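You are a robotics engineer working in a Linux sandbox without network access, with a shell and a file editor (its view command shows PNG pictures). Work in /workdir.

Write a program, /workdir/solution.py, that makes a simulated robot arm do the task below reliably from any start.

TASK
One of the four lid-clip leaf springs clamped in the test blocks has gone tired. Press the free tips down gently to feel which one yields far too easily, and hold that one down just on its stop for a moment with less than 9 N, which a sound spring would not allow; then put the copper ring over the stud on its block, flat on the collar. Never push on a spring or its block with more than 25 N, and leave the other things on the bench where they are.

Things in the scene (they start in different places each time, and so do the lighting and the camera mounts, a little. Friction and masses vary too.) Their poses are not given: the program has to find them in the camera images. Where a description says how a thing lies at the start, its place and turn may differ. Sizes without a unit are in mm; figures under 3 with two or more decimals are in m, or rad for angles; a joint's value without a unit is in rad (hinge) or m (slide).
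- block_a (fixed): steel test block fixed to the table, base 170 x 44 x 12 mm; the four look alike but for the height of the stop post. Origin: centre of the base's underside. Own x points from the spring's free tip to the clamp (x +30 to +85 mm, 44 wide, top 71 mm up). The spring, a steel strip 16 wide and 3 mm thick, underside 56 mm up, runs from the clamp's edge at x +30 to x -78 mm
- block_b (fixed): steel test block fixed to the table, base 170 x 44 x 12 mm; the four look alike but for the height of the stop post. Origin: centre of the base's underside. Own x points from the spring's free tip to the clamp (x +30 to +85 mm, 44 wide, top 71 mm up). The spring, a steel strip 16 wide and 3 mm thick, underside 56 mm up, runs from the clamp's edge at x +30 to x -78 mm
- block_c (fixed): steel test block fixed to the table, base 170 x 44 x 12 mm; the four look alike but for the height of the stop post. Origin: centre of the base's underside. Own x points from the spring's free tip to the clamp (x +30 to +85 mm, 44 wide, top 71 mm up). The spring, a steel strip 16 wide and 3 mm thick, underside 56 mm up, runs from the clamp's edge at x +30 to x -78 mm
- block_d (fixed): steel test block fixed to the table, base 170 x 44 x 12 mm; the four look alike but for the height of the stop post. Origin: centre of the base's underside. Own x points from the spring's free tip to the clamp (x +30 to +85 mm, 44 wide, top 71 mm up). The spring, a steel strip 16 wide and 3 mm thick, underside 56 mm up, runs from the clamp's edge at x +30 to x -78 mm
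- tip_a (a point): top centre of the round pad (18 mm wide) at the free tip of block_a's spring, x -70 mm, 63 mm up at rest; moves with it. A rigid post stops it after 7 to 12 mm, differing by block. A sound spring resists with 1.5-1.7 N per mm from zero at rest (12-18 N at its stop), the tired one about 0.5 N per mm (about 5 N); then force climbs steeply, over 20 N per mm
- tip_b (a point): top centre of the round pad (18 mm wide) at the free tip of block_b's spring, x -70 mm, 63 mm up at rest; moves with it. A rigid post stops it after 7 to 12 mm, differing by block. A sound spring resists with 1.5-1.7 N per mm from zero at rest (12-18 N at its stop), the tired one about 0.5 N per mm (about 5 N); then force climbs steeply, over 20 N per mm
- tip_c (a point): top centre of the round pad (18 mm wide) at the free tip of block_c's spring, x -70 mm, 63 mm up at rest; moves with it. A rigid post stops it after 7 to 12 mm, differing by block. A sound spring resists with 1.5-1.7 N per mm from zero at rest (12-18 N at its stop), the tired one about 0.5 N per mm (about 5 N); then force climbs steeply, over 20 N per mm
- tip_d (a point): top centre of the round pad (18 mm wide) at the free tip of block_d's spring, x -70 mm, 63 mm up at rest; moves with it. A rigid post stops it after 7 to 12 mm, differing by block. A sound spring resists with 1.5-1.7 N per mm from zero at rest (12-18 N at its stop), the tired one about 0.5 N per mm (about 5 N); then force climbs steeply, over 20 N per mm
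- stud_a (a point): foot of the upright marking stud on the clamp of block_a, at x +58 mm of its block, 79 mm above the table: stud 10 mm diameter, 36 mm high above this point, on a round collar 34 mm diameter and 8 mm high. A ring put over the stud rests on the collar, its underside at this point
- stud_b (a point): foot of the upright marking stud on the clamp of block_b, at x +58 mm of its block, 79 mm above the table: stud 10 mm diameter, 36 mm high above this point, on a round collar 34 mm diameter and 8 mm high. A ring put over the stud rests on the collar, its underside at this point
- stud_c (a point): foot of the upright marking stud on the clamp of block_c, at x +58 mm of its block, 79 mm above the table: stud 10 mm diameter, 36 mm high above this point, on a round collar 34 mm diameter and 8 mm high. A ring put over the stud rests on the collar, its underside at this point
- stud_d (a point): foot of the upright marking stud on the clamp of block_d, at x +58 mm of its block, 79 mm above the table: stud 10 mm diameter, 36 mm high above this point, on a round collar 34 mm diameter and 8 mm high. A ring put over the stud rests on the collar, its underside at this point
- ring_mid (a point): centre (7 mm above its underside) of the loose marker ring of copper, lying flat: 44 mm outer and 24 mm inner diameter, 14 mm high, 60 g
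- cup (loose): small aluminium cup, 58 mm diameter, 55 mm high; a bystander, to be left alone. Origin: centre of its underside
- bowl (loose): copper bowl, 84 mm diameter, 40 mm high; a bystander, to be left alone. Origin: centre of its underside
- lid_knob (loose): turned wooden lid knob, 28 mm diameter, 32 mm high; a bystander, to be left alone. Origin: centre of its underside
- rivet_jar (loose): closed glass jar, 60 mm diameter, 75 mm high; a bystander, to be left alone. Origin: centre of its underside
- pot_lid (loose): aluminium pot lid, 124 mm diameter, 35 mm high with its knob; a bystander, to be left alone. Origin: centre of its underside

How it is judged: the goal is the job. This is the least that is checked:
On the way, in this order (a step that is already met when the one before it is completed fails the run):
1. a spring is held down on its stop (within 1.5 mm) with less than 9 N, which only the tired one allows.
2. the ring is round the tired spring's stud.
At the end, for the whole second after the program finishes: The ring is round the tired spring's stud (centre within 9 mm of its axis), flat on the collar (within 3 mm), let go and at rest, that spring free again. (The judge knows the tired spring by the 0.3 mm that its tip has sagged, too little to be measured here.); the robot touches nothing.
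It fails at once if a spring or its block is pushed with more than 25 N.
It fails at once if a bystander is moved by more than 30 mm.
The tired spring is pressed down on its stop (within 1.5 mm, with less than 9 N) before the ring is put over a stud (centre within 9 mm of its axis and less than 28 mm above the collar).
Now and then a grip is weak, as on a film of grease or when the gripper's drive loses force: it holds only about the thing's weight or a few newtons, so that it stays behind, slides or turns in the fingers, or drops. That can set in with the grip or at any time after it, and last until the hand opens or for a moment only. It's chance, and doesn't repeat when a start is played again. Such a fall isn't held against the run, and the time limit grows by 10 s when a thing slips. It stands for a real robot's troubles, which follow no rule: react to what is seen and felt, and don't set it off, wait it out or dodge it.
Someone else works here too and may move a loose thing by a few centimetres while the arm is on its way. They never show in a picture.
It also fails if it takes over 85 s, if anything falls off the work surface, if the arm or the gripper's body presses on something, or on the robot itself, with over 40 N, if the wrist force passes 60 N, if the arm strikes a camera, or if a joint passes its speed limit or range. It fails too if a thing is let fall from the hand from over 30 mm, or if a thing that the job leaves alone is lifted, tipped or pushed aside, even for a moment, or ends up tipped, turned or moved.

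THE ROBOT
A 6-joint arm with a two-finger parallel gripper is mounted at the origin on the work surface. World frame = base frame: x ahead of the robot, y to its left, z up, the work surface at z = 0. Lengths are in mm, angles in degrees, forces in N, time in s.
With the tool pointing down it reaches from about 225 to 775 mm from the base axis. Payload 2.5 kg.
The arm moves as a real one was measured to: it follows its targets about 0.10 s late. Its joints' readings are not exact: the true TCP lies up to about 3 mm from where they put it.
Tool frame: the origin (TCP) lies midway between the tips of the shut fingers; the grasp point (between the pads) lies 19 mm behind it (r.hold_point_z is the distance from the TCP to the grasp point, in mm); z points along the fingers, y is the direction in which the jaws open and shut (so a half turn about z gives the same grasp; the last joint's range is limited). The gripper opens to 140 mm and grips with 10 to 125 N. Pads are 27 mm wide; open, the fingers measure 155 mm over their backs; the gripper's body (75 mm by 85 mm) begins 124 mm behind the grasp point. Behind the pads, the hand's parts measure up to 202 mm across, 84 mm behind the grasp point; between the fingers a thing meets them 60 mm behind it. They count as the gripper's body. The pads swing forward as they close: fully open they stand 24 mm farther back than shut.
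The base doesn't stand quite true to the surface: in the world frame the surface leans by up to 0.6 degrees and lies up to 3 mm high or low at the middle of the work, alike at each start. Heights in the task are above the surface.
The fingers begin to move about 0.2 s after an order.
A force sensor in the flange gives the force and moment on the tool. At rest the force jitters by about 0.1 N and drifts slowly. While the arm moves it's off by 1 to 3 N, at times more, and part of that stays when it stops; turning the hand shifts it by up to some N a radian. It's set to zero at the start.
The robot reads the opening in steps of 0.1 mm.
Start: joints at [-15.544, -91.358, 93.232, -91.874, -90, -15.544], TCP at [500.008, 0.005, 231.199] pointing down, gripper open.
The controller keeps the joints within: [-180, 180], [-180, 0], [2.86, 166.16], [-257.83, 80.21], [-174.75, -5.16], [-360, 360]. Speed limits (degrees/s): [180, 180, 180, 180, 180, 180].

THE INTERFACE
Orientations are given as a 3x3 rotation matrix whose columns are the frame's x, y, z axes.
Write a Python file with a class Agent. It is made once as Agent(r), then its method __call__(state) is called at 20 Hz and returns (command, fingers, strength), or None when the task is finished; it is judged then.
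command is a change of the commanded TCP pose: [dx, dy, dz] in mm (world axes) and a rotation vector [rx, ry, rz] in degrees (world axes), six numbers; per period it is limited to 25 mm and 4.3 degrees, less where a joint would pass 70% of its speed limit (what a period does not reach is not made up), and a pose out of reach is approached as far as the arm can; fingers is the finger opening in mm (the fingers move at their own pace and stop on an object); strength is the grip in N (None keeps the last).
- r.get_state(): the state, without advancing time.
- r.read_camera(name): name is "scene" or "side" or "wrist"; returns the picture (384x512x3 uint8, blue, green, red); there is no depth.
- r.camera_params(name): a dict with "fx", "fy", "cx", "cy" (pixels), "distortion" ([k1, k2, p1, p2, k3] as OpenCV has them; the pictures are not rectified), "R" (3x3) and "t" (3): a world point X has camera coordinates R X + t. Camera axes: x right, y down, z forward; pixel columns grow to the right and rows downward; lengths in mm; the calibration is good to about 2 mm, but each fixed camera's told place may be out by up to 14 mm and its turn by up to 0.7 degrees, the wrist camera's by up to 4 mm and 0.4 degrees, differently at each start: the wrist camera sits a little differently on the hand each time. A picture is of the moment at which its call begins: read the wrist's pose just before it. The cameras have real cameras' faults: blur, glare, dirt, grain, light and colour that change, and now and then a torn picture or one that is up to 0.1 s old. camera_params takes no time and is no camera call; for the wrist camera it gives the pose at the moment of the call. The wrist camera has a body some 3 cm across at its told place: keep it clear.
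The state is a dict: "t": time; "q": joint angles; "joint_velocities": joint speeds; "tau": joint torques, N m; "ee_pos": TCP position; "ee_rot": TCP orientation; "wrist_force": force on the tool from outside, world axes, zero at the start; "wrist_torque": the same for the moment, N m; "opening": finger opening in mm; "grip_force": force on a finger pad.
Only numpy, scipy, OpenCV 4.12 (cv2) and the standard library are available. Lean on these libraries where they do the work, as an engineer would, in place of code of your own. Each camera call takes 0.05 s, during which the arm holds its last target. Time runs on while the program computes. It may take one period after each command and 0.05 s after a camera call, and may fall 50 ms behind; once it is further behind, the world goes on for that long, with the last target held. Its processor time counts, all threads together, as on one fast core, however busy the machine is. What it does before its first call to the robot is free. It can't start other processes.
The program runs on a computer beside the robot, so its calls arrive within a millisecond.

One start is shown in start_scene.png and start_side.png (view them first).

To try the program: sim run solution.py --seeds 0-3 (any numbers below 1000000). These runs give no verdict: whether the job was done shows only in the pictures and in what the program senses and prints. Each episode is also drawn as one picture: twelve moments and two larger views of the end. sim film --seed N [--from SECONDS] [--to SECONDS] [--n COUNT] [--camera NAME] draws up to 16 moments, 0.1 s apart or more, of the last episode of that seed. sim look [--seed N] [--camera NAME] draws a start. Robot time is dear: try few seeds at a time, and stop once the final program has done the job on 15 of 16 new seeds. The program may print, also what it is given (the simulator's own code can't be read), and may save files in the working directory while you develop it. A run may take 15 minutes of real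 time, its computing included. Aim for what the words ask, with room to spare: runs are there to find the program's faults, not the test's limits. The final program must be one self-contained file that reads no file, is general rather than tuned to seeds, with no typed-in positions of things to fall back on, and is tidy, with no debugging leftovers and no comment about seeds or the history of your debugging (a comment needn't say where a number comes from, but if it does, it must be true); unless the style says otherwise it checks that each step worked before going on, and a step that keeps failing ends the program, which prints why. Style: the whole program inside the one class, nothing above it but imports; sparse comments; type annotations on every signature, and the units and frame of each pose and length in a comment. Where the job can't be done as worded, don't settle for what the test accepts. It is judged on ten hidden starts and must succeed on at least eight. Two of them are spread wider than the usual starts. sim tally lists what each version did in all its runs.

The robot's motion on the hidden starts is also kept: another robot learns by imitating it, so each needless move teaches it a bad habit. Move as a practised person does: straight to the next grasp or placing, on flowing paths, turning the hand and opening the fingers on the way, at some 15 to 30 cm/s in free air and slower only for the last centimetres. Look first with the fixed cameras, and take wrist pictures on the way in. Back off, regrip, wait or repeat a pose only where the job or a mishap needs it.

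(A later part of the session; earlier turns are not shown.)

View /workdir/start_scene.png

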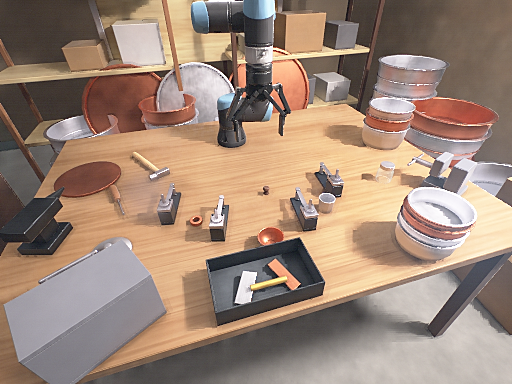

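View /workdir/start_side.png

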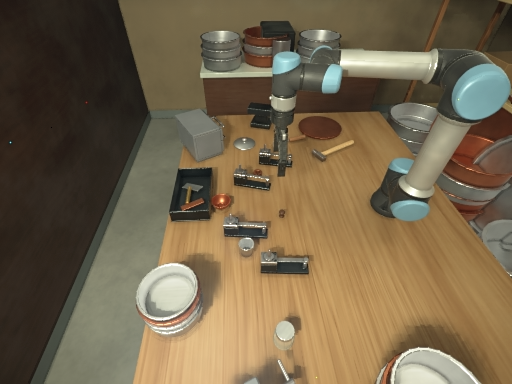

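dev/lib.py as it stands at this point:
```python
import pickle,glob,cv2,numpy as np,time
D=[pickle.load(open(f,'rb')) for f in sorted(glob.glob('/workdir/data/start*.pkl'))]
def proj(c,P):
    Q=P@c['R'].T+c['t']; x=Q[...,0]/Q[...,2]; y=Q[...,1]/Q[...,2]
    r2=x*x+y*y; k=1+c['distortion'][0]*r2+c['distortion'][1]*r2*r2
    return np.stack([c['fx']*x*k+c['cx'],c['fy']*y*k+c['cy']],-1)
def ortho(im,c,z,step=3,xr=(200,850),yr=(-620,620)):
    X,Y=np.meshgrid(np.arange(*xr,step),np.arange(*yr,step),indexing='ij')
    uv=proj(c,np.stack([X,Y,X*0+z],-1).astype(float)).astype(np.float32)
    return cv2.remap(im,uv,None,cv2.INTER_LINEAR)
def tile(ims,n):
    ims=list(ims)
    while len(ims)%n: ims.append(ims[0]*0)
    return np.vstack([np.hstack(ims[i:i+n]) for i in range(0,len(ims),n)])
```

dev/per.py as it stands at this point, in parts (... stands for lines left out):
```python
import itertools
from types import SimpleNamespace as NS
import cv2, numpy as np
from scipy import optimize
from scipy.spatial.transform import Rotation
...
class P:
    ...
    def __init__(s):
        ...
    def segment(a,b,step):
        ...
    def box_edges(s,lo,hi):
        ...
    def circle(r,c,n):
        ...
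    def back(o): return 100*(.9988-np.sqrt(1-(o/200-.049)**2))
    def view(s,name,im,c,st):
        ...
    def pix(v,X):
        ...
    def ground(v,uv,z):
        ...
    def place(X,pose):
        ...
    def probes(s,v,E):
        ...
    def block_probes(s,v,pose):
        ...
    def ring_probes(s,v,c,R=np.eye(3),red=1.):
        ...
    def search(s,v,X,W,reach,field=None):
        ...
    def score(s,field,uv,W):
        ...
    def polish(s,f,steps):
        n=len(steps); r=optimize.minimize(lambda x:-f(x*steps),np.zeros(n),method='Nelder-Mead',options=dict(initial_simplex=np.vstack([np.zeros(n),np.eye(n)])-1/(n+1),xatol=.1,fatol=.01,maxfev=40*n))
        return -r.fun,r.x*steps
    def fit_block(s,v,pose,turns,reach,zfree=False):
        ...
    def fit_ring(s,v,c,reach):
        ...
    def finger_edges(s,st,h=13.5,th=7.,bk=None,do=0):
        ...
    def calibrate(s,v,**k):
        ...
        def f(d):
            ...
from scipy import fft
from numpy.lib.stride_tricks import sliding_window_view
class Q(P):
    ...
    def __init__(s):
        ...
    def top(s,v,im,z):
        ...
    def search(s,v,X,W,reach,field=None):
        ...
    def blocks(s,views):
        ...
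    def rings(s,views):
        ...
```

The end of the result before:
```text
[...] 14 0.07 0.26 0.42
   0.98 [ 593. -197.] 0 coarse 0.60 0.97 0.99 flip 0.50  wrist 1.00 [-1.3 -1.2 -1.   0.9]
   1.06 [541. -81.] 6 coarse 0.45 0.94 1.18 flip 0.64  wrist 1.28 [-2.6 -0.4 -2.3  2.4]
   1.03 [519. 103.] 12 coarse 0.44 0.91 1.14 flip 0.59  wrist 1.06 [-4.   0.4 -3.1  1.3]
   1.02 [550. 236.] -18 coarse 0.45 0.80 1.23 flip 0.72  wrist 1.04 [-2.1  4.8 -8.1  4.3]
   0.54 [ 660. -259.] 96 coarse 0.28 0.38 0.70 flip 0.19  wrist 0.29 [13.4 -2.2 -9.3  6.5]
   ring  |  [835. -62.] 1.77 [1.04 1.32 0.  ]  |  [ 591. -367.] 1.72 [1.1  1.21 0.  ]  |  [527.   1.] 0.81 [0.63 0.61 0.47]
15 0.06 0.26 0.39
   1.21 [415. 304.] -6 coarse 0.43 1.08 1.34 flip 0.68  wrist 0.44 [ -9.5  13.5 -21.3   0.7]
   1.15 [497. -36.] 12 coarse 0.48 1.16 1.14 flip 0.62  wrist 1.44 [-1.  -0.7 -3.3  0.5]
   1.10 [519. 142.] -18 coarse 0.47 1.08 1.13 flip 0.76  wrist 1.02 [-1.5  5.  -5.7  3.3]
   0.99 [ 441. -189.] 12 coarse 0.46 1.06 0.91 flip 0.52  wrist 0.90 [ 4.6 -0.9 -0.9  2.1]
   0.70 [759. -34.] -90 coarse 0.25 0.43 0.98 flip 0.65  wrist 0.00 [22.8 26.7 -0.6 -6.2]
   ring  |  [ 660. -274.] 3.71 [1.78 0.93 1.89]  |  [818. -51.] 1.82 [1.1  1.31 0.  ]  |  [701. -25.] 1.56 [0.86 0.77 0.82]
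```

```bash
cd /workdir; cat > solution.py <<'E'
import itertools
from types import SimpleNamespace
from typing import Any, Callable, Generator, Optional

import cv2
import numpy as np
from numpy.lib.stride_tricks import sliding_window_view
from scipy import fft, ndimage, optimize
from scipy.spatial.transform import Rotation


class Agent:
    # Units throughout: mm, rad, N, s. Positions are in the world frame unless a comment names
    # another. A pose is (x, y, z in mm, yaw in rad) of a thing's origin in the world frame.
    # The hand frame is the world frame moved to the TCP and turned by the hand's yaw.

    Steps = Generator[None, None, Any]  # yields once per control period
    View = SimpleNamespace  # a picture's feature maps and its camera's projection
    Track = SimpleNamespace  # pose, and doubt: its standard deviation in mm
    Probes = tuple[np.ndarray, np.ndarray]  # points (mm, world), weights on the feature channels

    # Block frame, mm: opposite corners of base, clamp and spring; pad top; stud foot.
    BOXES = np.array([[[-85, -22, 0], [85, 22, 12]],
                      [[30, -22, 0], [85, 22, 71]],
                      [[-70, -8, 56], [30, 8, 59]]], float)
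    TIP = np.array([-70.0, 0.0, 63.0])
    STUD = np.array([58.0, 0.0, 79.0])
    STUD_HEIGHT = 36.0  # mm above its foot
    RING_HALF = 7.0  # mm from the ring's centre to its underside

    # Top-down map of the bench: cell size (mm), first cell (mm, world), cells in x and y.
    CELL, MAP_ORIGIN, MAP_SHAPE = 6.0, (150.0, -720.0), (120, 240)
    REACH = (225.0, 775.0)  # mm from the base axis
    # Level cuts through a block: height, x from, x to, half width (mm, block frame), weight.
    SLICES = ((6, -85, 85, 22, 0.45), (58, -79, 30, 8, 0.25), (66, 30, 85, 22, 0.3))
    YAWS = np.radians(np.arange(-180, 180, 12))
    BLOCK_SEEN, RING_SEEN = 0.55, 0.65  # least edge scores in a wrist picture

    PERIOD = 0.05  # s
    SPEED, CLIMB, TURN_RATE = 260.0, 210.0, 0.95  # mm/s level, mm/s vertical, rad/s
    BRAKING, ACCELERATION = 750.0, 1300.0  # mm/s^2
    LOW_PASS, HIGH_PASS = 102.0, 140.0  # TCP heights (mm) over bystanders and over studs
    OPEN = 68.0  # mm between the pads round the ring
    GRASP_HEIGHT = 2.5  # mm, TCP above the surface
    GRIP = 12.0  # N; light, so that the ring gives way in the fingers if it jams

    class Failure(Exception):
        pass

    def __init__(self, r: Any) -> None:
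        cv2.setNumThreads(1)
        self.cells = np.moveaxis(np.indices(self.MAP_SHAPE), 0, -1) * self.CELL + self.MAP_ORIGIN
        self.block_kernels = self.slice_kernels()
        self.block_edges = np.vstack([*(self.box_edges(box) for box in self.BOXES),
                                      self.circle(9, self.TIP, 20), self.circle(17, self.STUD, 24)])
        self.ring_edges = np.vstack([self.circle(radius, np.array([0, 0, z]), 32)
                                     for z in (6, -6) for radius in (21.5, 12.3)])
        self.ring_face = np.vstack([self.circle(17, np.array([0, 0, 7]), 20)[:, 0],
                                    self.circle(32, np.zeros(3), 20)[:, 0]])
        self.rectifiers: dict[str, tuple] = {}
        # Corrections to the told camera translations, mm in each camera's own frame.
        self.mounts = {name: np.zeros(3) for name in ("scene", "side", "wrist")}
        self.blocks: list[Agent.Track] = []
        self.ring = SimpleNamespace(pose=np.zeros(4), doubt=np.inf)
        self.clutter = np.zeros(self.MAP_SHAPE, bool)
        self.touched: list[np.ndarray] = []  # points of the surface found by touch, mm, world
        self.held = np.zeros(3)  # centre of the held ring, mm, hand frame
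        self.held_tilt = 0.0  # rad about the hand's y

        self.r = r
        self.state = r.get_state()
        self.target = self.state["ee_pos"].copy()  # commanded TCP, mm, world
        self.velocity = np.zeros(3)  # commanded, mm/s, world
        self.yaw = self.wanted_yaw = self.yaw_rate = 0.0  # rad from the start; rad/s
        self.fingers = self.state["opening"]  # commanded opening, mm
        self.command = np.zeros(6)
        self.steps = self.job()

    def __call__(self, state: dict) -> Optional[tuple[np.ndarray, float, float]]:
        self.state = state
        try:
            next(self.steps)
        except StopIteration:
            return None
        except self.Failure as why:
            print(f"Stopped: {why}.")
            return None
        return self.command, self.fingers, self.GRIP

    # ---------------------------------------------------------------- the job

    def job(self) -> Steps:
        self.survey()
        block = yield from self.find_tired_spring()
        for _ in range(5):
            if (yield from self.pick_ring()):
                yield from self.place_ring(block)
            yield from self.let_go(block)
            if self.ring_on_collar(block):
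                print("Done: the ring lies on the tired spring's collar.")
                return
            print("The ring is not on the collar; looking for it.")
            self.locate_ring([self.look(name) for name in self.mounts])
        raise self.Failure("the ring could not be put over the stud in five tries")

    def find_tired_spring(self) -> Steps:
        def expected_way(order: tuple) -> float:
            stops = [self.target] + [self.place(self.TIP, block.pose) for block in order]
            return np.linalg.norm(np.diff(stops, axis=0)[:, :2], axis=1) @ [4, 3, 2, 1]

        self.fingers = 0.0
        for block in min(itertools.permutations(self.blocks), key=expected_way) * 2:
            if (yield from self.test_spring(block)):
                return block
        raise self.Failure("no spring could be held on its stop lightly in two rounds")

    def test_spring(self, block: Track) -> Steps:
        # True once this spring has proved tired and has been held on its stop.
        lead = 7.0 if self.touched else 11.0  # mm above the pad where feeling begins

        def goal() -> tuple[np.ndarray, float]:
            tip = self.place(self.TIP, block.pose)
            return np.r_[tip[:2], self.surface(tip) + self.TIP[2] + lead], block.doubt

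        def watch() -> bool:
            return self.track_block(self.look("wrist"), block)

        if not (yield from self.travel(goal, watch, 60.0, 14.0)):
            print("A spring's tip could not be approached.")
            yield from self.rise(self.HIGH_PASS)
            return False
        pad = goal()[0][2] - lead
        felt: list[tuple[float, float]] = []  # TCP height (mm, world), upward force (N)
        load, tired = 0.0, False
        while self.target[2] > pad - 17:
            yield from self.glide(-14.0 if load < 0.9 else -6.0 if load < 2.4 else -3.5)
            felt.append((self.state["ee_pos"][2], self.state["wrist_force"][2]))
            load = felt[-1][1] - np.median([force for _, force in felt[:8]])
            if load < 2.2 or (len(felt) < 6 and load < 10):
                continue
            top, stiffness, bias = self.fit_spring(np.array(felt))
            depth = top - felt[-1][0]
            tired = stiffness < 0.9 and 4 < depth < 9
            if tired or load > 8 or min(felt[-1][1], felt[-2][1]) - bias > 4:
                print(f"Spring at y = {self.target[1]:.0f} mm: {stiffness:.2f} N/mm.")
                if abs(top - pad) < lead:
                    self.touched.append(np.r_[self.target[:2], top - self.TIP[2]])
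                tired = tired and (yield from self.hold_on_stop(felt))
                pad = top
                break
        else:
            print("No spring was felt under the fingers.")
            block.doubt, tired = 10.0, False
        yield from self.rise(pad + 1)
        return tired

    def hold_on_stop(self, felt: list[tuple[float, float]]) -> Steps:
        # felt: TCP height (mm, world) and upward force (N) of the press so far.
        excess = 0.0
        while excess < 0.7:
            top, stiffness, bias = self.fit_spring(np.array(felt[:-2]))
            load = felt[-1][1] - bias
            if load > 8.3 or top - felt[-1][0] > 14:
                print("The spring's stop was not felt.")
                return False
            yield from self.glide(-np.clip((8.0 - load) / 2.0, 0.7, 2.5))
            felt.append((self.state["ee_pos"][2], self.state["wrist_force"][2]))
            excess = felt[-1][1] - bias - stiffness * (top - felt[-1][0])
        travel = top - felt[-1][0]
        wanted = min(stiffness * travel + 1.4, 8.2)
        self.velocity[:] = 0.0
        yield from self.step(np.array([0.0, 0.0, 0.15]))
        loads: list[float] = []
        for _ in range(60):
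            loads.append(self.state["wrist_force"][2] - bias)
            if len(loads) >= 14 and wanted - 1.1 < min(loads[-14:]) and max(loads[-14:]) < 8.8:
                print(f"Held on its stop, {travel:.1f} mm down, with {np.mean(loads[-14:]):.1f} N.")
                return True
            yield from self.glide(np.clip(0.25 * (loads[-1] - wanted), -1.0, 2.0))
        print("The force on the stop did not settle.")
        return False

    def pick_ring(self) -> Steps:
        def goal() -> tuple[np.ndarray, float]:
            unopened = max(self.OPEN - 3 - self.state["opening"], 0.0)
            height = self.surface(self.ring.pose) + self.GRASP_HEIGHT
            return np.r_[self.ring.pose[:2], height], self.ring.doubt + 0.25 * unopened

        self.fingers = self.OPEN
        self.choose_grasp_yaw()
        if not (yield from self.travel(goal, self.track_ring, 90.0, 6.0)):
            return False
        self.fingers = 0.0
        for _ in range(24):
            before = self.state["opening"]
            yield from self.glide(8.0 if self.state["wrist_force"][2] > 12 else 0.0)
            if before < self.OPEN - 10 and abs(before - self.state["opening"]) < 0.5:
                break
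        self.held = np.array([0, 0, self.surface(self.target) + self.RING_HALF - self.target[2]])
        self.held_tilt = 0.0
        return self.holding()

    def place_ring(self, block: Track) -> Steps:
        # Ends with the ring set down but still gripped, or as soon as it is lost.
        origin = self.target.copy()

        def seat() -> np.ndarray:
            # TCP (mm, world) at which the held ring rests on the collar.
            stud = self.place(self.STUD, block.pose)
            stud[2] = self.surface(stud) + self.STUD[2] + self.RING_HALF
            return stud - self.place(self.held, np.r_[0, 0, 0, self.yaw])

        def above() -> tuple[np.ndarray, float]:
            return seat() + [0, 0, self.STUD_HEIGHT + 8], block.doubt

        def back() -> tuple[np.ndarray, float]:
            return origin + [0, 0, 22], 0.0

        def watch() -> bool:
            view = self.look("wrist")
            if block.doubt > 1.5:
                self.track_block(view, block)
            return self.track_held_ring(view)

        for _ in range(3):
            if not (yield from self.travel(above, watch, 90.0, 14.0, carrying=True)):
                break
            if abs(self.held_tilt) > 0.45:
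                print("The ring has turned in the fingers.")
                break
            gap = yield from self.lower(seat()[2], self.STUD_HEIGHT)
            if gap < 9 or not self.holding():
                return
            print(f"The ring caught {gap:.0f} mm above the collar.")
            block.doubt = 4.0
            yield from self.rise(above()[0][2] + 6)
        if self.holding() and (yield from self.travel(back, None, 90.0, 14.0, carrying=True)):
            yield from self.lower(origin[2], 0.0)

    def lower(self, seat: float, entry: float) -> Steps:
        # Lowers the held ring until it touches, slowly at the TCP height seat (mm, world) and
        # entry mm above it. Returns how far (mm) above seat it stopped.
        forces: list[float] = []
        while self.holding() and self.target[2] > seat - 6:
            gap = self.target[2] - seat
            free = max(min(gap - 4, abs(gap - entry) - 4), 0.0)
            yield from self.glide(-min((13.0 if gap > 8 else 8.0) + 5 * free, 45.0))
            forces.append(self.state["wrist_force"][2])
            if forces[-1] - np.median(forces[-10:]) > (2.0 if free == 0 else 3.0):
                self.velocity[:] = 0.0
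                yield from self.step(np.array([0, 0, self.state["ee_pos"][2] - self.target[2]]))
                break
        return self.target[2] - seat

    def let_go(self, block: Track) -> Steps:
        self.fingers = self.OPEN
        for _ in range(20):
            yield from self.glide(0.0)
            if self.state["opening"] > 52 and not self.velocity.any():
                break
        near = np.linalg.norm((self.target - self.place(self.STUD, block.pose))[:2]) < 20
        height = self.surface(self.target) + (self.HIGH_PASS if near else 45.0)
        while self.target[2] < height - 1:
            yield from self.glide(self.approach(height - self.target[2], self.CLIMB) + 10)
        for _ in range(3):
            yield from self.glide(0.0)

    def holding(self) -> bool:
        return 36 < self.state["opening"] < 49

    def surface(self, point: np.ndarray) -> float:
        # Height (mm, world) of the bench under a point: the least leaning plane that fits
        # the heights felt so far.
        if not self.touched:
            return 0.0
        felt = np.array(self.touched)
        mean = felt.mean(0)
        spread = felt - mean
        slope = np.linalg.solve(spread[:, :2].T @ spread[:, :2] + 90.0 ** 2 * np.eye(2),
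                                spread[:, :2].T @ spread[:, 2])
        return float(mean[2] + (point[:2] - mean[:2]) @ slope)

    @staticmethod
    def fit_spring(felt: np.ndarray) -> tuple[float, float, float]:
        # Rows of height (mm, world) and force (N) -> contact height, N/mm, the sensor's bias.
        tops = np.arange(felt[:, 0].min() + 0.05, felt[:, 0].max() + 0.1, 0.05)
        depths = np.maximum(tops[:, None] - felt[:, 0], 0)
        centred = depths - depths.mean(1, keepdims=True)
        best = np.argmax(centred @ felt[:, 1] / (np.linalg.norm(centred, axis=1) + 1e-9))
        stiffness, bias = np.polyfit(depths[best], felt[:, 1], 1)
        return tops[best], stiffness, bias

    def choose_grasp_yaw(self) -> None:
        busy = self.clutter.copy()
        for block in self.blocks:
            busy |= self.off_rectangle(self.cells - block.pose[:2], block.pose[3], -85, 85, 22) < 0
        room = ndimage.distance_transform_edt(~busy, self.CELL)
        yaws = np.radians(np.arange(-100, 101, 5))
        jaw = np.array([-62, -50, -36, 36, 50, 62])  # mm along the hand's y: pads and knuckles
        spots = self.ring.pose[:2] + jaw[:, None, None] * np.c_[-np.sin(yaws), np.cos(yaws)]
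        index = np.moveaxis((spots - self.MAP_ORIGIN) / self.CELL, -1, 0)
        clear = ndimage.map_coordinates(room, index, order=1, mode="nearest").min(0)
        self.wanted_yaw = yaws[np.argmax(np.minimum(clear, 32) - 4 * np.abs(yaws - self.yaw))]

    # ---------------------------------------------------------------- motion

    def step(self, shift: np.ndarray, turn: float = 0.0) -> Steps:
        # shift: mm, world; turn: rad about z. Kept within what the controller does in a period.
        shift = shift * min(1.0, 24.0 / (np.linalg.norm(shift) + 1e-9))
        turn = float(np.clip(turn, -0.073, 0.073))
        self.target = self.target + shift
        self.yaw += turn
        self.command = np.r_[shift, 0.0, 0.0, np.degrees(turn)]
        yield

    def drive(self, velocity: np.ndarray, yaw_rate: float, span: float) -> Steps:
        # Eases towards velocity (mm/s, world) and yaw_rate (rad/s) for span seconds.
        change = velocity - self.velocity
        limit = self.ACCELERATION * span
        self.velocity = self.velocity + change * limit / max(np.linalg.norm(change), limit)
        self.yaw_rate += float(np.clip(yaw_rate - self.yaw_rate, -5 * span, 5 * span))
        yield from self.step(self.velocity * span, self.yaw_rate * span)

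    def glide(self, climb: float) -> Steps:
        # climb: mm/s along world z.
        yield from self.drive(np.array([0.0, 0.0, climb]), 0.0, self.PERIOD)

    def rise(self, height: float) -> Steps:
        # Straight up to height (mm, world), handing its speed on to the next move.
        while self.target[2] < height:
            yield from self.glide(100.0)

    def approach(self, distance: float, top: float) -> float:
        # Speed (mm/s, at most top) from which the hand comes to rest softly in distance mm.
        soft = self.BRAKING / 9.0
        return min(top, np.sqrt(2 * self.BRAKING * distance + soft ** 2) - soft)

    def pass_height(self, goal: np.ndarray, margin: float) -> float:
        # TCP height (mm, world) for the way to goal (mm, world): over the studs if one stands
        # within margin mm of it.
        way = np.linspace(self.target[:2], goal[:2], 50)
        studs = np.array([self.place(self.STUD, block.pose)[:2] for block in self.blocks])
        near = np.linalg.norm(way[:, None] - studs, axis=2).min() < margin
        return self.surface(goal) + (self.HIGH_PASS if near else self.LOW_PASS)

    def travel(self, goal: Callable[[], tuple[np.ndarray, float]],
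               watch: Optional[Callable[[], bool]], margin: float, landing: float,
               carrying: bool = False) -> Steps:
        # One flowing move up, across and down to goal(), a TCP position (mm, world) with its
        # doubt (mm), reached at landing mm/s. The hand comes down only as far as it is lined up
        # and sure. watch() takes a picture on the way in and tells if it saw what it sought.
        start, first = self.target.copy(), goal()[0]
        cruise = self.pass_height(first, margin)
        length = np.linalg.norm((first - start)[:2]) + 1e-6
        deadline = self.state["t"] + 6 + length / 150
        rest_force = self.state["wrist_force"][2] if start[2] < 40 else 0.0
        last_look, misses, looked = -np.inf, 0, False
        while self.state["t"] < deadline and misses < 4 and (self.holding() or not carrying):
            point, doubt = goal()
            gap, turn = (point - self.target)[:2], self.wanted_yaw - self.yaw
            distance = np.linalg.norm(gap)
            astray = max(np.linalg.norm([distance, 40 * turn, doubt]) - 2.0, 0.0)
            if astray == 0 and self.target[2] < point[2] + 0.5:
                return True
            if self.state["wrist_force"][2] - rest_force > 14:
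                print("The hand met something on its way.")
                self.velocity[:] = 0.0
                yield from self.step(self.state["ee_pos"] - self.target + [0, 0, 3])
                return False
            ceiling = cruise + max(start[2] - cruise, 0.0) * min(distance / length, 1.0)
            height = point[2] + max(ceiling - point[2], 0.0) * (1 - np.exp(-astray / 12))
            lift = height - self.target[2]
            freedom = np.exp(-max(lift, 0.0) / 32)
            level = gap / (distance + 1e-9) * self.approach(distance, self.SPEED * freedom)
            climb = np.sign(lift) * self.approach(abs(lift), self.CLIMB)
            if astray == 0:
                climb -= landing
            rate = np.sign(turn) * min(self.TURN_RATE * freedom, 5 * abs(turn))
            looks = (watch is not None and distance < 110 and self.target[2] > point[2] + 3
                     and (lift < 30 or distance < 30) and self.state["t"] > last_look + 0.12)
            # A camera call holds the target for a period; the steps round it make that up.
            span = self.PERIOD * (1 + 0.5 * looks + 0.5 * looked)
            yield from self.drive(np.r_[level, climb], rate, span)
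            looked = looks
            if looks:
                misses = 0 if watch() or distance > 40 else misses + 1
                self.state = self.r.get_state()
                last_look = self.state["t"]
        return False

    # ---------------------------------------------------------------- finding things

    def survey(self) -> None:
        for _ in range(3):
            views = [self.look(name) for name in self.mounts]
            *fixed, wrist = views
            self.calibrate_wrist(wrist)
            self.blocks = self.locate_blocks(fixed)
            if len(self.blocks) == 4:
                break
        else:
            raise self.Failure(f"only {len(self.blocks)} of the four blocks were found")
        sharp = [block for block in self.blocks if self.track_block(wrist, block)]
        for view in fixed:
            errors = [self.search(view, self.block_probes(view, block.pose), 40)[1]
                      for block in sharp or self.blocks]
            self.remount(view, view.R @ np.median(errors, axis=0))
        self.locate_ring(views)
        foreign = [self.top_down(view, np.maximum(view.steel, view.red), 10, 1.0) for view in fixed]
        self.clutter = ndimage.binary_dilation(np.min(foreign, axis=0) > 0.4)
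        self.clutter &= np.linalg.norm(self.cells - self.ring.pose[:2], axis=2) > 42

    def calibrate_wrist(self, view: View) -> None:
        # The open fingertips are a known mark in the picture: they give the mount's error.
        gap, z = view.state["opening"] / 2 + 1, -self.retreat(view.state["opening"])
        outline = np.array([[13, gap + 6.5, z - 30], [13, gap + 6.5, z], [13, gap, z],
                            [-13, gap, z], [-13, gap, z - 30]])  # mm, tool frame
        edges = np.vstack([self.segment(a * [1, side, 1], b * [1, side, 1], pitch)
                           for side in (-1, 1)
                           for a, b, pitch in zip(outline, outline[1:], (3, 1, 2, 3))])
        whole = SimpleNamespace(**{**vars(view), "field": view.unmasked})
        points, weights = self.edge_probes(
            view, edges @ view.state["ee_rot"].T + view.state["ee_pos"])
        shift = self.search(whole, (points, weights), 7)[1]

        def merit(change: np.ndarray) -> float:
            return self.score(whole, (points + shift + change, weights))

        best, change = self.polish(merit, np.array([1.0, 1.0, 2.0]))
        if best > 1.0 and np.linalg.norm(shift + change) < 9:
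            self.remount(view, view.R @ (shift + change))

    def locate_blocks(self, views: list[View]) -> list[Track]:
        # Steel-grey shapes propose places and yaws; the model's edges pick the real ones.
        shape = 0.0
        for view in views:
            cuts = fft.rfft2([self.top_down(view, view.steel, cut[0], 0.0) for cut in self.SLICES])
            fits = fft.irfft2((self.block_kernels * cuts).sum(1))
            shape = shape + np.array([cv2.dilate(fit, np.ones((5, 5))) for fit in fits]) / len(views)
        peaks = np.where(self.reachable(self.cells), cv2.blur(shape.max(0), (3, 3)), -1.0)
        found = []
        for _ in range(6):
            i, j = np.unravel_index(peaks.argmax(), peaks.shape)
            rough = np.r_[self.cells[i, j], 0.0, self.YAWS[shape[:, i, j].argmax()]]
            options = []
            for turn in np.radians([-12, -6, 0, 6, 12, 174, 186]):
                pose = rough + [0, 0, 0, turn]
                scores, shifts = zip(*(self.search(view, self.block_probes(view, pose), 32)
                                       for view in views))
                options.append([np.mean(scores) + peaks[i, j], *pose + np.r_[np.mean(shifts, 0), 0]])
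            found.append(max(options))
            peaks[self.off_rectangle(self.cells - rough[:2], rough[3], -130, 130, 55) < 0] = -1.0
        return [SimpleNamespace(pose=np.array(pose), doubt=15.0)
                for score, *pose in sorted(found, reverse=True)[:4] if score > 0.9]

    def locate_ring(self, views: list[View]) -> None:
        hits = []  # x, y (mm, world), view, score
        for number, view in enumerate(views):
            for x, y in self.cells[22::17, 1::17].reshape(-1, 2):
                centre = np.array([x, y, self.surface(np.array([x, y])) + self.RING_HALF])
                off_picture = np.abs(self.pixels(view, centre) - view.K[:2, 2]) - view.K[:2, 2]
                if np.hypot(x, y) < self.REACH[1] + 50 and off_picture.max() < 30:
                    score, shift = self.search(view, self.ring_probes(view, centre), 52)
                    hits.append([*(centre + shift)[:2], number, score])
        hits = np.array(hits)
        hits = hits[self.reachable(hits[:, :2])]
        together = np.linalg.norm(hits[:, None, :2] - hits[:, :2], axis=2) < 25
        support = sum((together * (hits[:, 2] == number) * (hits[:, 3] - 0.55)).max(1).clip(0)
                      for number in range(len(views)))
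        best = np.argmax(support + 0.01 * hits[:, 3])
        self.ring = SimpleNamespace(pose=np.r_[hits[best, :2], 0.0, 0.0], doubt=15.0)

    def track_block(self, view: View, block: Track) -> bool:
        start = np.r_[block.pose[:2], self.surface(block.pose), block.pose[3]]
        options = []
        for turn in np.radians([-6, -3, 0, 3, 6] if block.doubt > 4 else [0]):
            pose = start + [0, 0, 0, turn]
            score, shift = self.search(view, self.block_probes(view, pose), 14 + 1.3 * block.doubt)
            options.append([score, *pose + np.r_[shift, 0]])
        rough = np.array(max(options)[1:])
        points, weights = self.block_probes(view, rough)

        def merit(change: np.ndarray) -> float:
            moved = self.place(points - rough[:3], change) + rough[:3]
            return self.score(view, (moved, weights)) - 0.001 * change[2] ** 2

        best, change = self.polish(merit, np.array([1.5, 1.0, 3.0, 0.02]))
        if best > self.BLOCK_SEEN:
            self.update(block, rough + change, self.picture_doubt(view, rough) / min(best, 1.0) ** 2)
        return best > self.BLOCK_SEEN

    def track_ring(self) -> bool:
        view = self.look("wrist")
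        expected = np.r_[self.ring.pose[:2], self.surface(self.ring.pose) + self.RING_HALF]
        score, centre = self.fit_ring(view, expected, 75)
        if score < self.RING_SEEN:
            self.ring.doubt = min(self.ring.doubt + 2.5, 15.0)
            return False
        doubt = self.picture_doubt(view, centre)
        shifted = np.linalg.norm(centre - expected)
        if shifted > 2 + 3 * np.hypot(doubt, self.ring.doubt):
            self.ring.doubt = shifted
        self.update(self.ring, np.r_[centre[:2], 0.0, 0.0], doubt)
        if shifted > 10:
            self.choose_grasp_yaw()
        return True

    def track_held_ring(self, view: View) -> bool:
        axes = view.state["ee_rot"] * [1, -1, -1]
        expected = view.state["ee_pos"] + axes @ self.held
        options = []
        for tilt in (-0.9, -0.45, 0.0, 0.45, 0.9):
            turned = axes @ Rotation.from_euler("y", tilt).as_matrix()
            score, shift = self.search(view, self.ring_probes(view, expected, turned), 10)
            options.append([score - 0.15 * abs(tilt), tilt, *expected + shift])
        _, tilt, *centre = max(options)
        points, weights = self.ring_probes(
            view, np.array(centre), axes @ Rotation.from_euler("y", tilt).as_matrix())

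        def merit(change: np.ndarray) -> float:
            turn = cv2.Rodrigues(axes[:, 1] * change[3])[0]
            moved = (points - centre) @ turn.T + centre + axes @ change[:3]
            return self.score(view, (moved, weights)) - 0.002 * change[2] ** 2

        best, change = self.polish(merit, np.array([1.0, 1.0, 2.0, 0.1]))
        if best > self.RING_SEEN:
            offset = (centre - expected) @ axes + change[:3]
            self.held = self.held + offset * [0.7, 0.7, 0.0]
            self.held_tilt = tilt + change[3]
        return best > self.RING_SEEN

    def ring_on_collar(self, block: Track) -> bool:
        seat = self.place(self.STUD, block.pose)
        seat[2] = self.surface(seat) + self.STUD[2] + self.RING_HALF
        if np.linalg.norm((seat - self.target)[:2]) > 60:
            return False
        for _ in range(3):
            score, centre = self.fit_ring(self.look("wrist"), seat, 12)
            if score > self.RING_SEEN and np.linalg.norm(centre - seat) < 8.5:
                return True
        return False

    def fit_ring(self, view: View, expected: np.ndarray, radius: float) -> tuple[float, np.ndarray]:
        # Score and centre (mm, world) of a level ring within radius mm of expected, at its height.
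        centre = expected + self.search(view, self.ring_probes(view, expected), radius)[1]
        points, weights = self.ring_probes(view, centre)

        def merit(change: np.ndarray) -> float:
            return self.score(view, (points + np.r_[change, 0.0], weights))

        best, change = self.polish(merit, np.ones(2))
        return best, centre + np.r_[change, 0.0]

    def picture_doubt(self, view: View, point: np.ndarray) -> float:
        # Error (mm) of a wrist fix on point (mm, world): blur and lag, distance, slant.
        away = point[:3] - view.eye
        return (0.5 + 0.04 * np.linalg.norm(view.velocity[:2]) + 0.006 * abs(view.velocity[2])
                + 8 * view.yaw_rate + 0.002 * abs(away[2]) + 0.01 * max(np.hypot(*away[:2]) - 90, 0))

    @staticmethod
    def update(track: Track, pose: np.ndarray, doubt: float) -> None:
        # Blends in a measured pose (mm, rad, world) of the given doubt (mm).
        gain = track.doubt ** 2 / (track.doubt ** 2 + doubt ** 2)
        track.pose = track.pose + gain * (pose - track.pose)
        track.doubt *= np.sqrt(1 - gain)

    # ---------------------------------------------------------------- pictures

    def look(self, name: str) -> View:
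        state, camera = self.r.get_state(), self.r.camera_params(name)
        image = self.r.read_camera(name)
        size = image.shape[1::-1]
        K = np.array([[camera["fx"], 0, camera["cx"]], [0, camera["fy"], camera["cy"]], [0, 0, 1]])
        if name not in self.rectifiers:
            self.rectifiers[name] = cv2.initUndistortRectifyMap(
                K, camera["distortion"], None, K, size, cv2.CV_16SC2)
        image = cv2.remap(image, *self.rectifiers[name], cv2.INTER_LINEAR, None, cv2.BORDER_REPLICATE)
        image = cv2.GaussianBlur(image, (5, 5), 0.8)
        view = SimpleNamespace(name=name, state=state, K=K, R=camera["R"], told=camera["t"],
                               velocity=self.velocity.copy(), yaw_rate=abs(self.yaw_rate))
        self.remount(view, np.zeros(3))
        seen = self.past_fingers(view, size) if name == "wrist" else np.ones(size[::-1], np.uint8)

        # Colours count relative to the wood nearby, which takes out light and colour cast.
        logs = np.log(np.arange(256, dtype=np.float32) + 12)
        small = image[::8, ::8].copy()
        small[seen[::8, ::8] == 0] = np.median(small[seen[::8, ::8] > 0], axis=0)
        wood = cv2.LUT(cv2.medianBlur(small, 21 if name == "wrist" else 13), logs)
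        warmth = cv2.resize(np.maximum(wood[..., 2] - wood[..., 0], 0.3), size)
        blue, green, red = cv2.split(cv2.LUT(image, logs) - cv2.resize(wood, size))
        view.red = np.clip((red - green) / warmth / 0.35, 0, 1)
        if name != "wrist":
            view.steel = np.maximum(((blue - red) / warmth - 0.15) / 0.45, -2 * red - 1.4).clip(0, 1)

        # Edge direction as a doubled angle, so that it doesn't matter which side is brighter.
        opponents = np.array([[0.33, 0.33, 0.33], [-1, 0, 1], [0, -2, 2]]) / np.exp(wood.mean())
        colour = cv2.transform(image.astype(np.float32), opponents)
        dx, dy = cv2.Sobel(colour, -1, 1, 0, scale=1 / 8), cv2.Sobel(colour, -1, 0, 1, scale=1 / 8)
        xx, yy, xy = (cv2.transform(m, np.ones((1, 3))) for m in (dx * dx, dy * dy, dx * dy))
        energy = cv2.blur(xx + yy, (7, 7)) + 0.018 ** 2
        view.unmasked = cv2.merge([(yy - xx) / energy, -2 * xy / energy, view.red])
        view.field = cv2.copyTo(view.unmasked, seen)
        return view

    def remount(self, view: View, change: np.ndarray) -> None:
        # change: mm, camera frame. P projects world mm to pixels; eye is the lens, mm, world.
        self.mounts[view.name] = self.mounts[view.name] + change
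        translation = view.told + self.mounts[view.name]
        view.P, view.eye = view.K @ np.c_[view.R, translation], -view.R.T @ translation

    def past_fingers(self, view: View, size: tuple[int, int]) -> np.ndarray:
        gap, z = view.state["opening"] / 2, -self.retreat(view.state["opening"])
        # Pad and linkage as cross-sections: half width in x, y from, y to, z (mm, tool frame).
        parts = ([(14, gap + 1, gap + 8, z), (14, gap + 1, gap + 10, z - 65)],
                 [(14, gap + 2, gap + 20, z - 54), (14, gap, gap + 36, z - 80),
                  (21, 0.4 * gap, 56 + 0.3 * gap, -140)])
        seen = np.ones(size[::-1], np.uint8)
        for side, part in itertools.product((-1, 1), parts):
            corners = np.array([[x, side * y, depth] for half, *ys, depth in part
                                for x in (-half, half) for y in ys])
            outline = self.pixels(view, corners @ view.state["ee_rot"].T + view.state["ee_pos"])
            cv2.fillConvexPoly(seen, cv2.convexHull(outline.astype(np.int32)), 0)
        return cv2.erode(seen, np.ones((7, 7)))

    def top_down(self, view: View, image: np.ndarray, height: float, unseen: float) -> np.ndarray:
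        # The picture laid on the bench map at height (mm, world).
        x, y = self.MAP_ORIGIN
        warp = view.P @ np.array([[0, self.CELL, x], [self.CELL, 0, y], [0, 0, height], [0, 0, 1]])
        return cv2.warpPerspective(image, warp, self.MAP_SHAPE[::-1], borderValue=unseen,
                                   flags=cv2.INTER_LINEAR | cv2.WARP_INVERSE_MAP)

    def edge_probes(self, view: View, edges: np.ndarray) -> Probes:
        # edges: pairs of close points along the model's edges, mm, world.
        along = np.diff(self.pixels(view, edges), axis=1)[:, 0]
        doubled = 2 * np.arctan2(along[:, 1], along[:, 0])
        return edges.mean(1), np.c_[np.cos(doubled), np.sin(doubled), 0 * doubled] / len(edges)

    def block_probes(self, view: View, pose: np.ndarray) -> Probes:
        eye = self.place(view.eye - pose[:3], np.r_[0, 0, 0, -pose[3]])  # mm, block frame
        points = self.block_edges[:, 0]
        faces = self.BOXES[:, :, None] + np.array([0.3, -0.3])[:, None, None]
        cuts = (faces - points) / (eye - points + 1e-6)
        hidden = (np.maximum(cuts.min(1).max(-1), 0) < cuts.max(1).min(-1)).any(0)
        return self.edge_probes(view, self.place(self.block_edges[~hidden], pose))

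    def ring_probes(self, view: View, centre: np.ndarray, axes: np.ndarray = np.eye(3)) -> Probes:
        # centre: mm, world; axes: the ring's orientation in the world frame.
        facing = self.ring_edges[:, 0, :2] @ ((view.eye - centre) @ axes)[:2] > 0
        shown = np.r_[np.ones(64, bool), facing[64:96], ~facing[96:]]
        points, weights = self.edge_probes(view, self.ring_edges[shown] @ axes.T + centre)
        copper = np.outer(np.repeat([1.0, -1.5], 20), [0, 0, 0.3 if view.name == "wrist" else 1.0])
        return np.vstack([points, self.ring_face @ axes.T + centre]), np.vstack([weights, copper / 20])

    def score(self, view: View, probes: Probes) -> float:
        spots = self.pixels(view, probes[0])[None].astype(np.float32)
        return float((cv2.remap(view.field, spots, None, cv2.INTER_LINEAR)[0] * probes[1]).sum())

    def search(self, view: View, probes: Probes, radius: float) -> tuple[float, np.ndarray]:
        # Best score and level shift (mm, world) of the probes within about radius mm.
        points, weights = probes
        middle = points.mean(0)
        stride = 2 if view.name == "wrist" else 1
        reach = stride * int(radius * view.K[0, 0] / (view.P[2] @ np.r_[middle, 1]) / stride + 1)
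        spots = np.round(self.pixels(view, points)).astype(int).clip(-400, 900)
        low = spots.min(0)
        patch = cv2.warpAffine(view.field, np.c_[np.eye(2), reach - low],
                               tuple(spots.max(0) - low + 1 + 2 * reach), flags=cv2.INTER_NEAREST)
        planes = np.array(cv2.split(cv2.blur(patch, (3, 3)) if stride > 1 else patch))
        windows = sliding_window_view(planes, (2 * reach + 1,) * 2, (1, 2))[..., ::stride, ::stride]
        probe, channel = np.nonzero(weights)
        column, row = (spots - low)[probe].T
        scores = np.tensordot(np.float32(weights[probe, channel]), windows[channel, row, column], 1)
        _, best, _, where = cv2.minMaxLoc(scores)
        pixel = self.pixels(view, middle) + stride * np.array(where) - reach
        ray = np.linalg.solve(view.P[:, :3], np.r_[pixel, 1])
        return best, view.eye + ray * (middle[2] - view.eye[2]) / ray[2] - middle

    @staticmethod
    def polish(merit: Callable[[np.ndarray], float], scales: np.ndarray) -> tuple[float, np.ndarray]:
        def cost(x: np.ndarray) -> float:
            return -merit(x * scales)

        n = len(scales)
        simplex = np.vstack([np.zeros(n), np.eye(n)]) - 1 / (n + 1)
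        result = optimize.minimize(cost, np.zeros(n), method="Nelder-Mead", options={
            "initial_simplex": simplex, "xatol": 0.1, "fatol": 0.01, "maxfev": 30 * n})
        return -result.fun, result.x * scales

    # ---------------------------------------------------------------- geometry

    def slice_kernels(self) -> np.ndarray:
        offsets = np.stack(np.meshgrid(*(fft.fftfreq(n) * n * self.CELL for n in self.MAP_SHAPE),
                                       indexing="ij"), -1)
        kernels = []
        for yaw, (_, x0, x1, half, weight) in itertools.product(self.YAWS, self.SLICES):
            outside = self.off_rectangle(offsets, yaw, x0, x1, half) / self.CELL
            inner = np.clip(0.5 - outside, 0, 1)
            rim = np.clip(3.5 - outside, 0, 1) - inner
            kernels.append(weight * (inner / inner.sum() - rim / rim.sum()))
        return fft.rfft2(np.float32(kernels).reshape(len(self.YAWS), -1, *self.MAP_SHAPE)).conj()

    def box_edges(self, box: np.ndarray) -> np.ndarray:
        # Edge pieces (mm, block frame); the short crosswise ones get more, to fix the block's x.
        corners = np.array(list(itertools.product(*box.T)))
        return np.vstack([self.segment(a, b, 3 if a[1] != b[1] else 6)
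                          for a, b in itertools.combinations(corners, 2)
                          if np.count_nonzero(a - b) == 1 and np.linalg.norm(a - b) > 20])

    def reachable(self, points: np.ndarray) -> np.ndarray:
        # points: x, y in mm, world.
        radius = np.linalg.norm(points, axis=-1)
        return (self.REACH[0] < radius) & (radius < self.REACH[1])

    @staticmethod
    def segment(a: np.ndarray, b: np.ndarray, pitch: float) -> np.ndarray:
        # Edge pieces about pitch mm apart from a to b (mm, in their frame).
        count = max(int(np.linalg.norm(b - a) / pitch), 1)
        return a + ((np.arange(count)[:, None] + [0.45, 0.55]) / count)[..., None] * (b - a)

    @staticmethod
    def circle(radius: float, centre: np.ndarray, count: int) -> np.ndarray:
        # Edge pieces of a level circle (mm, in the centre's frame).
        angles = np.arange(count)[:, None] * 2 * np.pi / count + [-0.02, 0.02]
        return centre + radius * np.stack([np.cos(angles), np.sin(angles), 0 * angles], -1)

    @staticmethod
    def off_rectangle(offsets: np.ndarray, yaw: float, x0: float, x1: float, half: float) -> np.ndarray:
        # How far (mm) offsets (mm, world axes) lie outside a rectangle in a frame turned by yaw.
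        along, across = offsets @ [np.cos(yaw), np.sin(yaw)], offsets @ [-np.sin(yaw), np.cos(yaw)]
        return np.maximum(np.maximum(x0 - along, along - x1), np.abs(across) - half)

    @staticmethod
    def place(points: np.ndarray, pose: np.ndarray) -> np.ndarray:
        # Points (mm) from the frame at pose into the world frame.
        cos, sin = np.cos(pose[3]), np.sin(pose[3])
        return points @ np.array([[cos, sin, 0], [-sin, cos, 0], [0, 0, 1]]) + pose[:3]

    @staticmethod
    def pixels(view: View, points: np.ndarray) -> np.ndarray:
        # points: mm, world.
        projected = points @ view.P[:, :3].T + view.P[:, 3]
        return projected[..., :2] / projected[..., 2:]

    @staticmethod
    def retreat(opening: float) -> float:
        # How far (mm) the fingertips stand behind the TCP at an opening (mm).
        return 100 * (0.9988 - np.sqrt(1 - (opening / 200 - 0.049) ** 2))
E
cat > dev/off.py <<'E'
import sys; sys.path.insert(0,'/workdir')
from lib import *
from solution import Agent
np.set_printoptions(precision=2,suppress=True,linewidth=200)
class R:
    def __init__(s,d): s.d=d
    def get_state(s): return s.d['state']
    def read_camera(s,n): return s.d[n][0]
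    def camera_params(s,n): return s.d[n][1]
if __name__=='__main__':
    ims=[]
    for i,d in enumerate(D):
        a=Agent(R(d)); t=time.process_time(); a.survey(); t=time.process_time()-t; a.choose_grasp_yaw()
        print(i,'%.2fs'%t,a.ring.pose[:2].round(),'yaw',np.degrees(a.wanted_yaw),a.mounts['wrist'],a.mounts['scene'].round(),a.mounts['side'].round(),[(round(b.doubt,1),round(b.pose[2],1)) for b in a.blocks].__repr__().replace('np.float64',''))
        c=d['wrist'][1]; o=ortho(d['wrist'][0],c,10,2,(150,870),(-720,720)); o2=ortho(d['scene'][0],d['scene'][1],10,2,(150,870),(-720,720))
        o=np.where(o.any(2,keepdims=True),o,o2).copy()
        cv2.drawContours(o,cv2.findContours(cv2.resize(a.clutter.astype(np.uint8),None,fx=3,fy=3,interpolation=0),1,1)[0],-1,(0,255,0))
        px=lambda p:(int((p[1]+720)/2),int((p[0]-150)/2))
        j=62*np.array([-np.sin(a.wanted_yaw),np.cos(a.wanted_yaw)]); cv2.line(o,px(a.ring.pose[:2]-j),px(a.ring.pose[:2]+j),(255,0,0),2)
        for b in a.blocks: cv2.line(o,px(a.place(a.TIP,b.pose)),px(a.place(a.STUD,b.pose)),(0,0,255),1)
        ims.append(o[60:330,100:620])
    cv2.imwrite('../pics/z.png',tile(ims[:24],4))
E
cd dev; python3 off.py
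```

View /workdir/pics/z.png

```text
0 2.00s [616. 202.] yaw 0.0 [ 0.5   3.16 -0.98] [ -7. -17.  19.] [ 4.  9. -9.] [((1.4), (-1.3)), ((1.5), (-2.6)), (15.0, (0.0)), ((3.9), (-0.8))]
1 1.85s [623. 198.] yaw 0.0 [-2.95  1.9  -0.47] [-2.  7. -9.] [ 7. -3.  3.] [((1.4), (-2.0)), ((8.3), (-1.7)), ((2.5), (-2.0)), ((2.9), (-1.1))]
2 1.65s [ 683. -183.] yaw 0.0 [0.45 2.68 1.16] [ 4. -4.  4.] [-15.  14. -14.] [((1.4), (-0.7)), (15.0, (0.0)), ((2.0), (-2.3)), (15.0, (0.0))]
3 1.91s [626. 263.] yaw 0.0 [-0.36  0.18 -2.23] [-4.  2. -2.] [ 2. -6.  7.] [((1.5), (-2.6)), ((2.9), (-2.5)), ((5.3), (-2.0)), ((1.4), (-1.8))]
4 1.52s [ 625. -225.] yaw -14.999999999999998 [-0.13 -1.49  2.72] [ -7. -13.  16.] [-2.  2. -2.] [((1.8), (-2.1)), ((2.5), (-4.3)), (15.0, (-0.0)), (15.0, (0.0))]
5 2.06s [614. 351.] yaw 0.0 [ 0.71 -3.06  0.67] [-9. -3.  3.] [-0.  0.  0.] [((1.4), (-1.1)), ((3.6), (-0.6)), (15.0, (0.0)), ((2.5), (-1.0))]
6 1.54s [ 702. -148.] yaw 0.0 [ 0.97  1.14 -3.1 ] [-4. -0. -0.] [ 0.  4. -4.] [((2.8), (-2.0)), ((1.4), (-1.6)), ((8.7), (-0.9)), (15.0, (0.0))]
7 1.92s [540. 265.] yaw 35.0 [-1.11  0.76 -1.01] [-0. -9. 11.] [-2.  2. -2.] [((1.9), (-1.5)), ((1.4), (-1.5)), (15.0, (-0.0)), (15.0, (0.0))]
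8 1.80s [635. 277.] yaw 0.0 [-1.49  1.03 -0.61] [ -3.  14. -18.] [  7. -13.  14.] [((1.4), (-1.3)), ((2.6), (-2.1)), (15.0, (-0.0)), (15.0, (-0.0))]
9 1.68s [555. 341.] yaw -59.99999999999999 [ 1.51  0.07 -1.39] [-2. -6.  8.] [ -1.  13. -14.] [((7.5), (-1.3)), ((1.4), (-1.1)), ((4.2), (-0.6)), (15.0, (0.0))]
10 1.67s [ 542. -299.] yaw -50.0 [-2.9   1.78  2.1 ] [ 7. -2.  2.] [  4.  12. -12.] [(15.0, (-0.0)), ((1.4), (-3.6)), (15.0, (-0.0)), ((2.1), (-3.2))]
11 1.91s [546. 158.] yaw -50.0 [1.38 2.67 1.99] [-15.  -6.   7.] [-14.  -5.   5.] [(15.0, (0.0)), ((1.4), (-1.4)), ((1.8), (-1.2)), ((2.8), (1.1))]
12 2.01s [ 557. -142.] yaw 55.0 [-0.88 -0.54 -3.19] [ -4.   8. -10.] [-4. -2.  2.] [((1.4), (-2.1)), ((1.4), (-1.4)), (15.0, (-0.0)), (15.0, (0.0))]
13 1.67s [ 611. -256.] yaw -45.0 [ 2.    0.25 -1.71] [-2. -3.  4.] [ 8. -6.  6.] [((3.2), (-0.5)), (15.0, (0.0)), (15.0, (0.0)), ((1.8), (-3.8))]
14 1.89s [ 590. -367.] yaw 0.0 [ 0.51  1.69 -0.65] [-1. -6.  8.] [-9. -1.  2.] [((2.3), (-0.8)), ((1.4), (-1.6)), ((3.0), (-4.1)), ((1.9), (-2.0))]
15 1.78s [ 659. -276.] yaw 0.0 [-4.15  0.54 -3.11] [ 0.  0. -0.] [ 4.  4. -4.] [(15.0, (-0.0)), ((1.4), (-3.6)), ((2.2), (-3.1)), ((3.0), (-1.9))]
```

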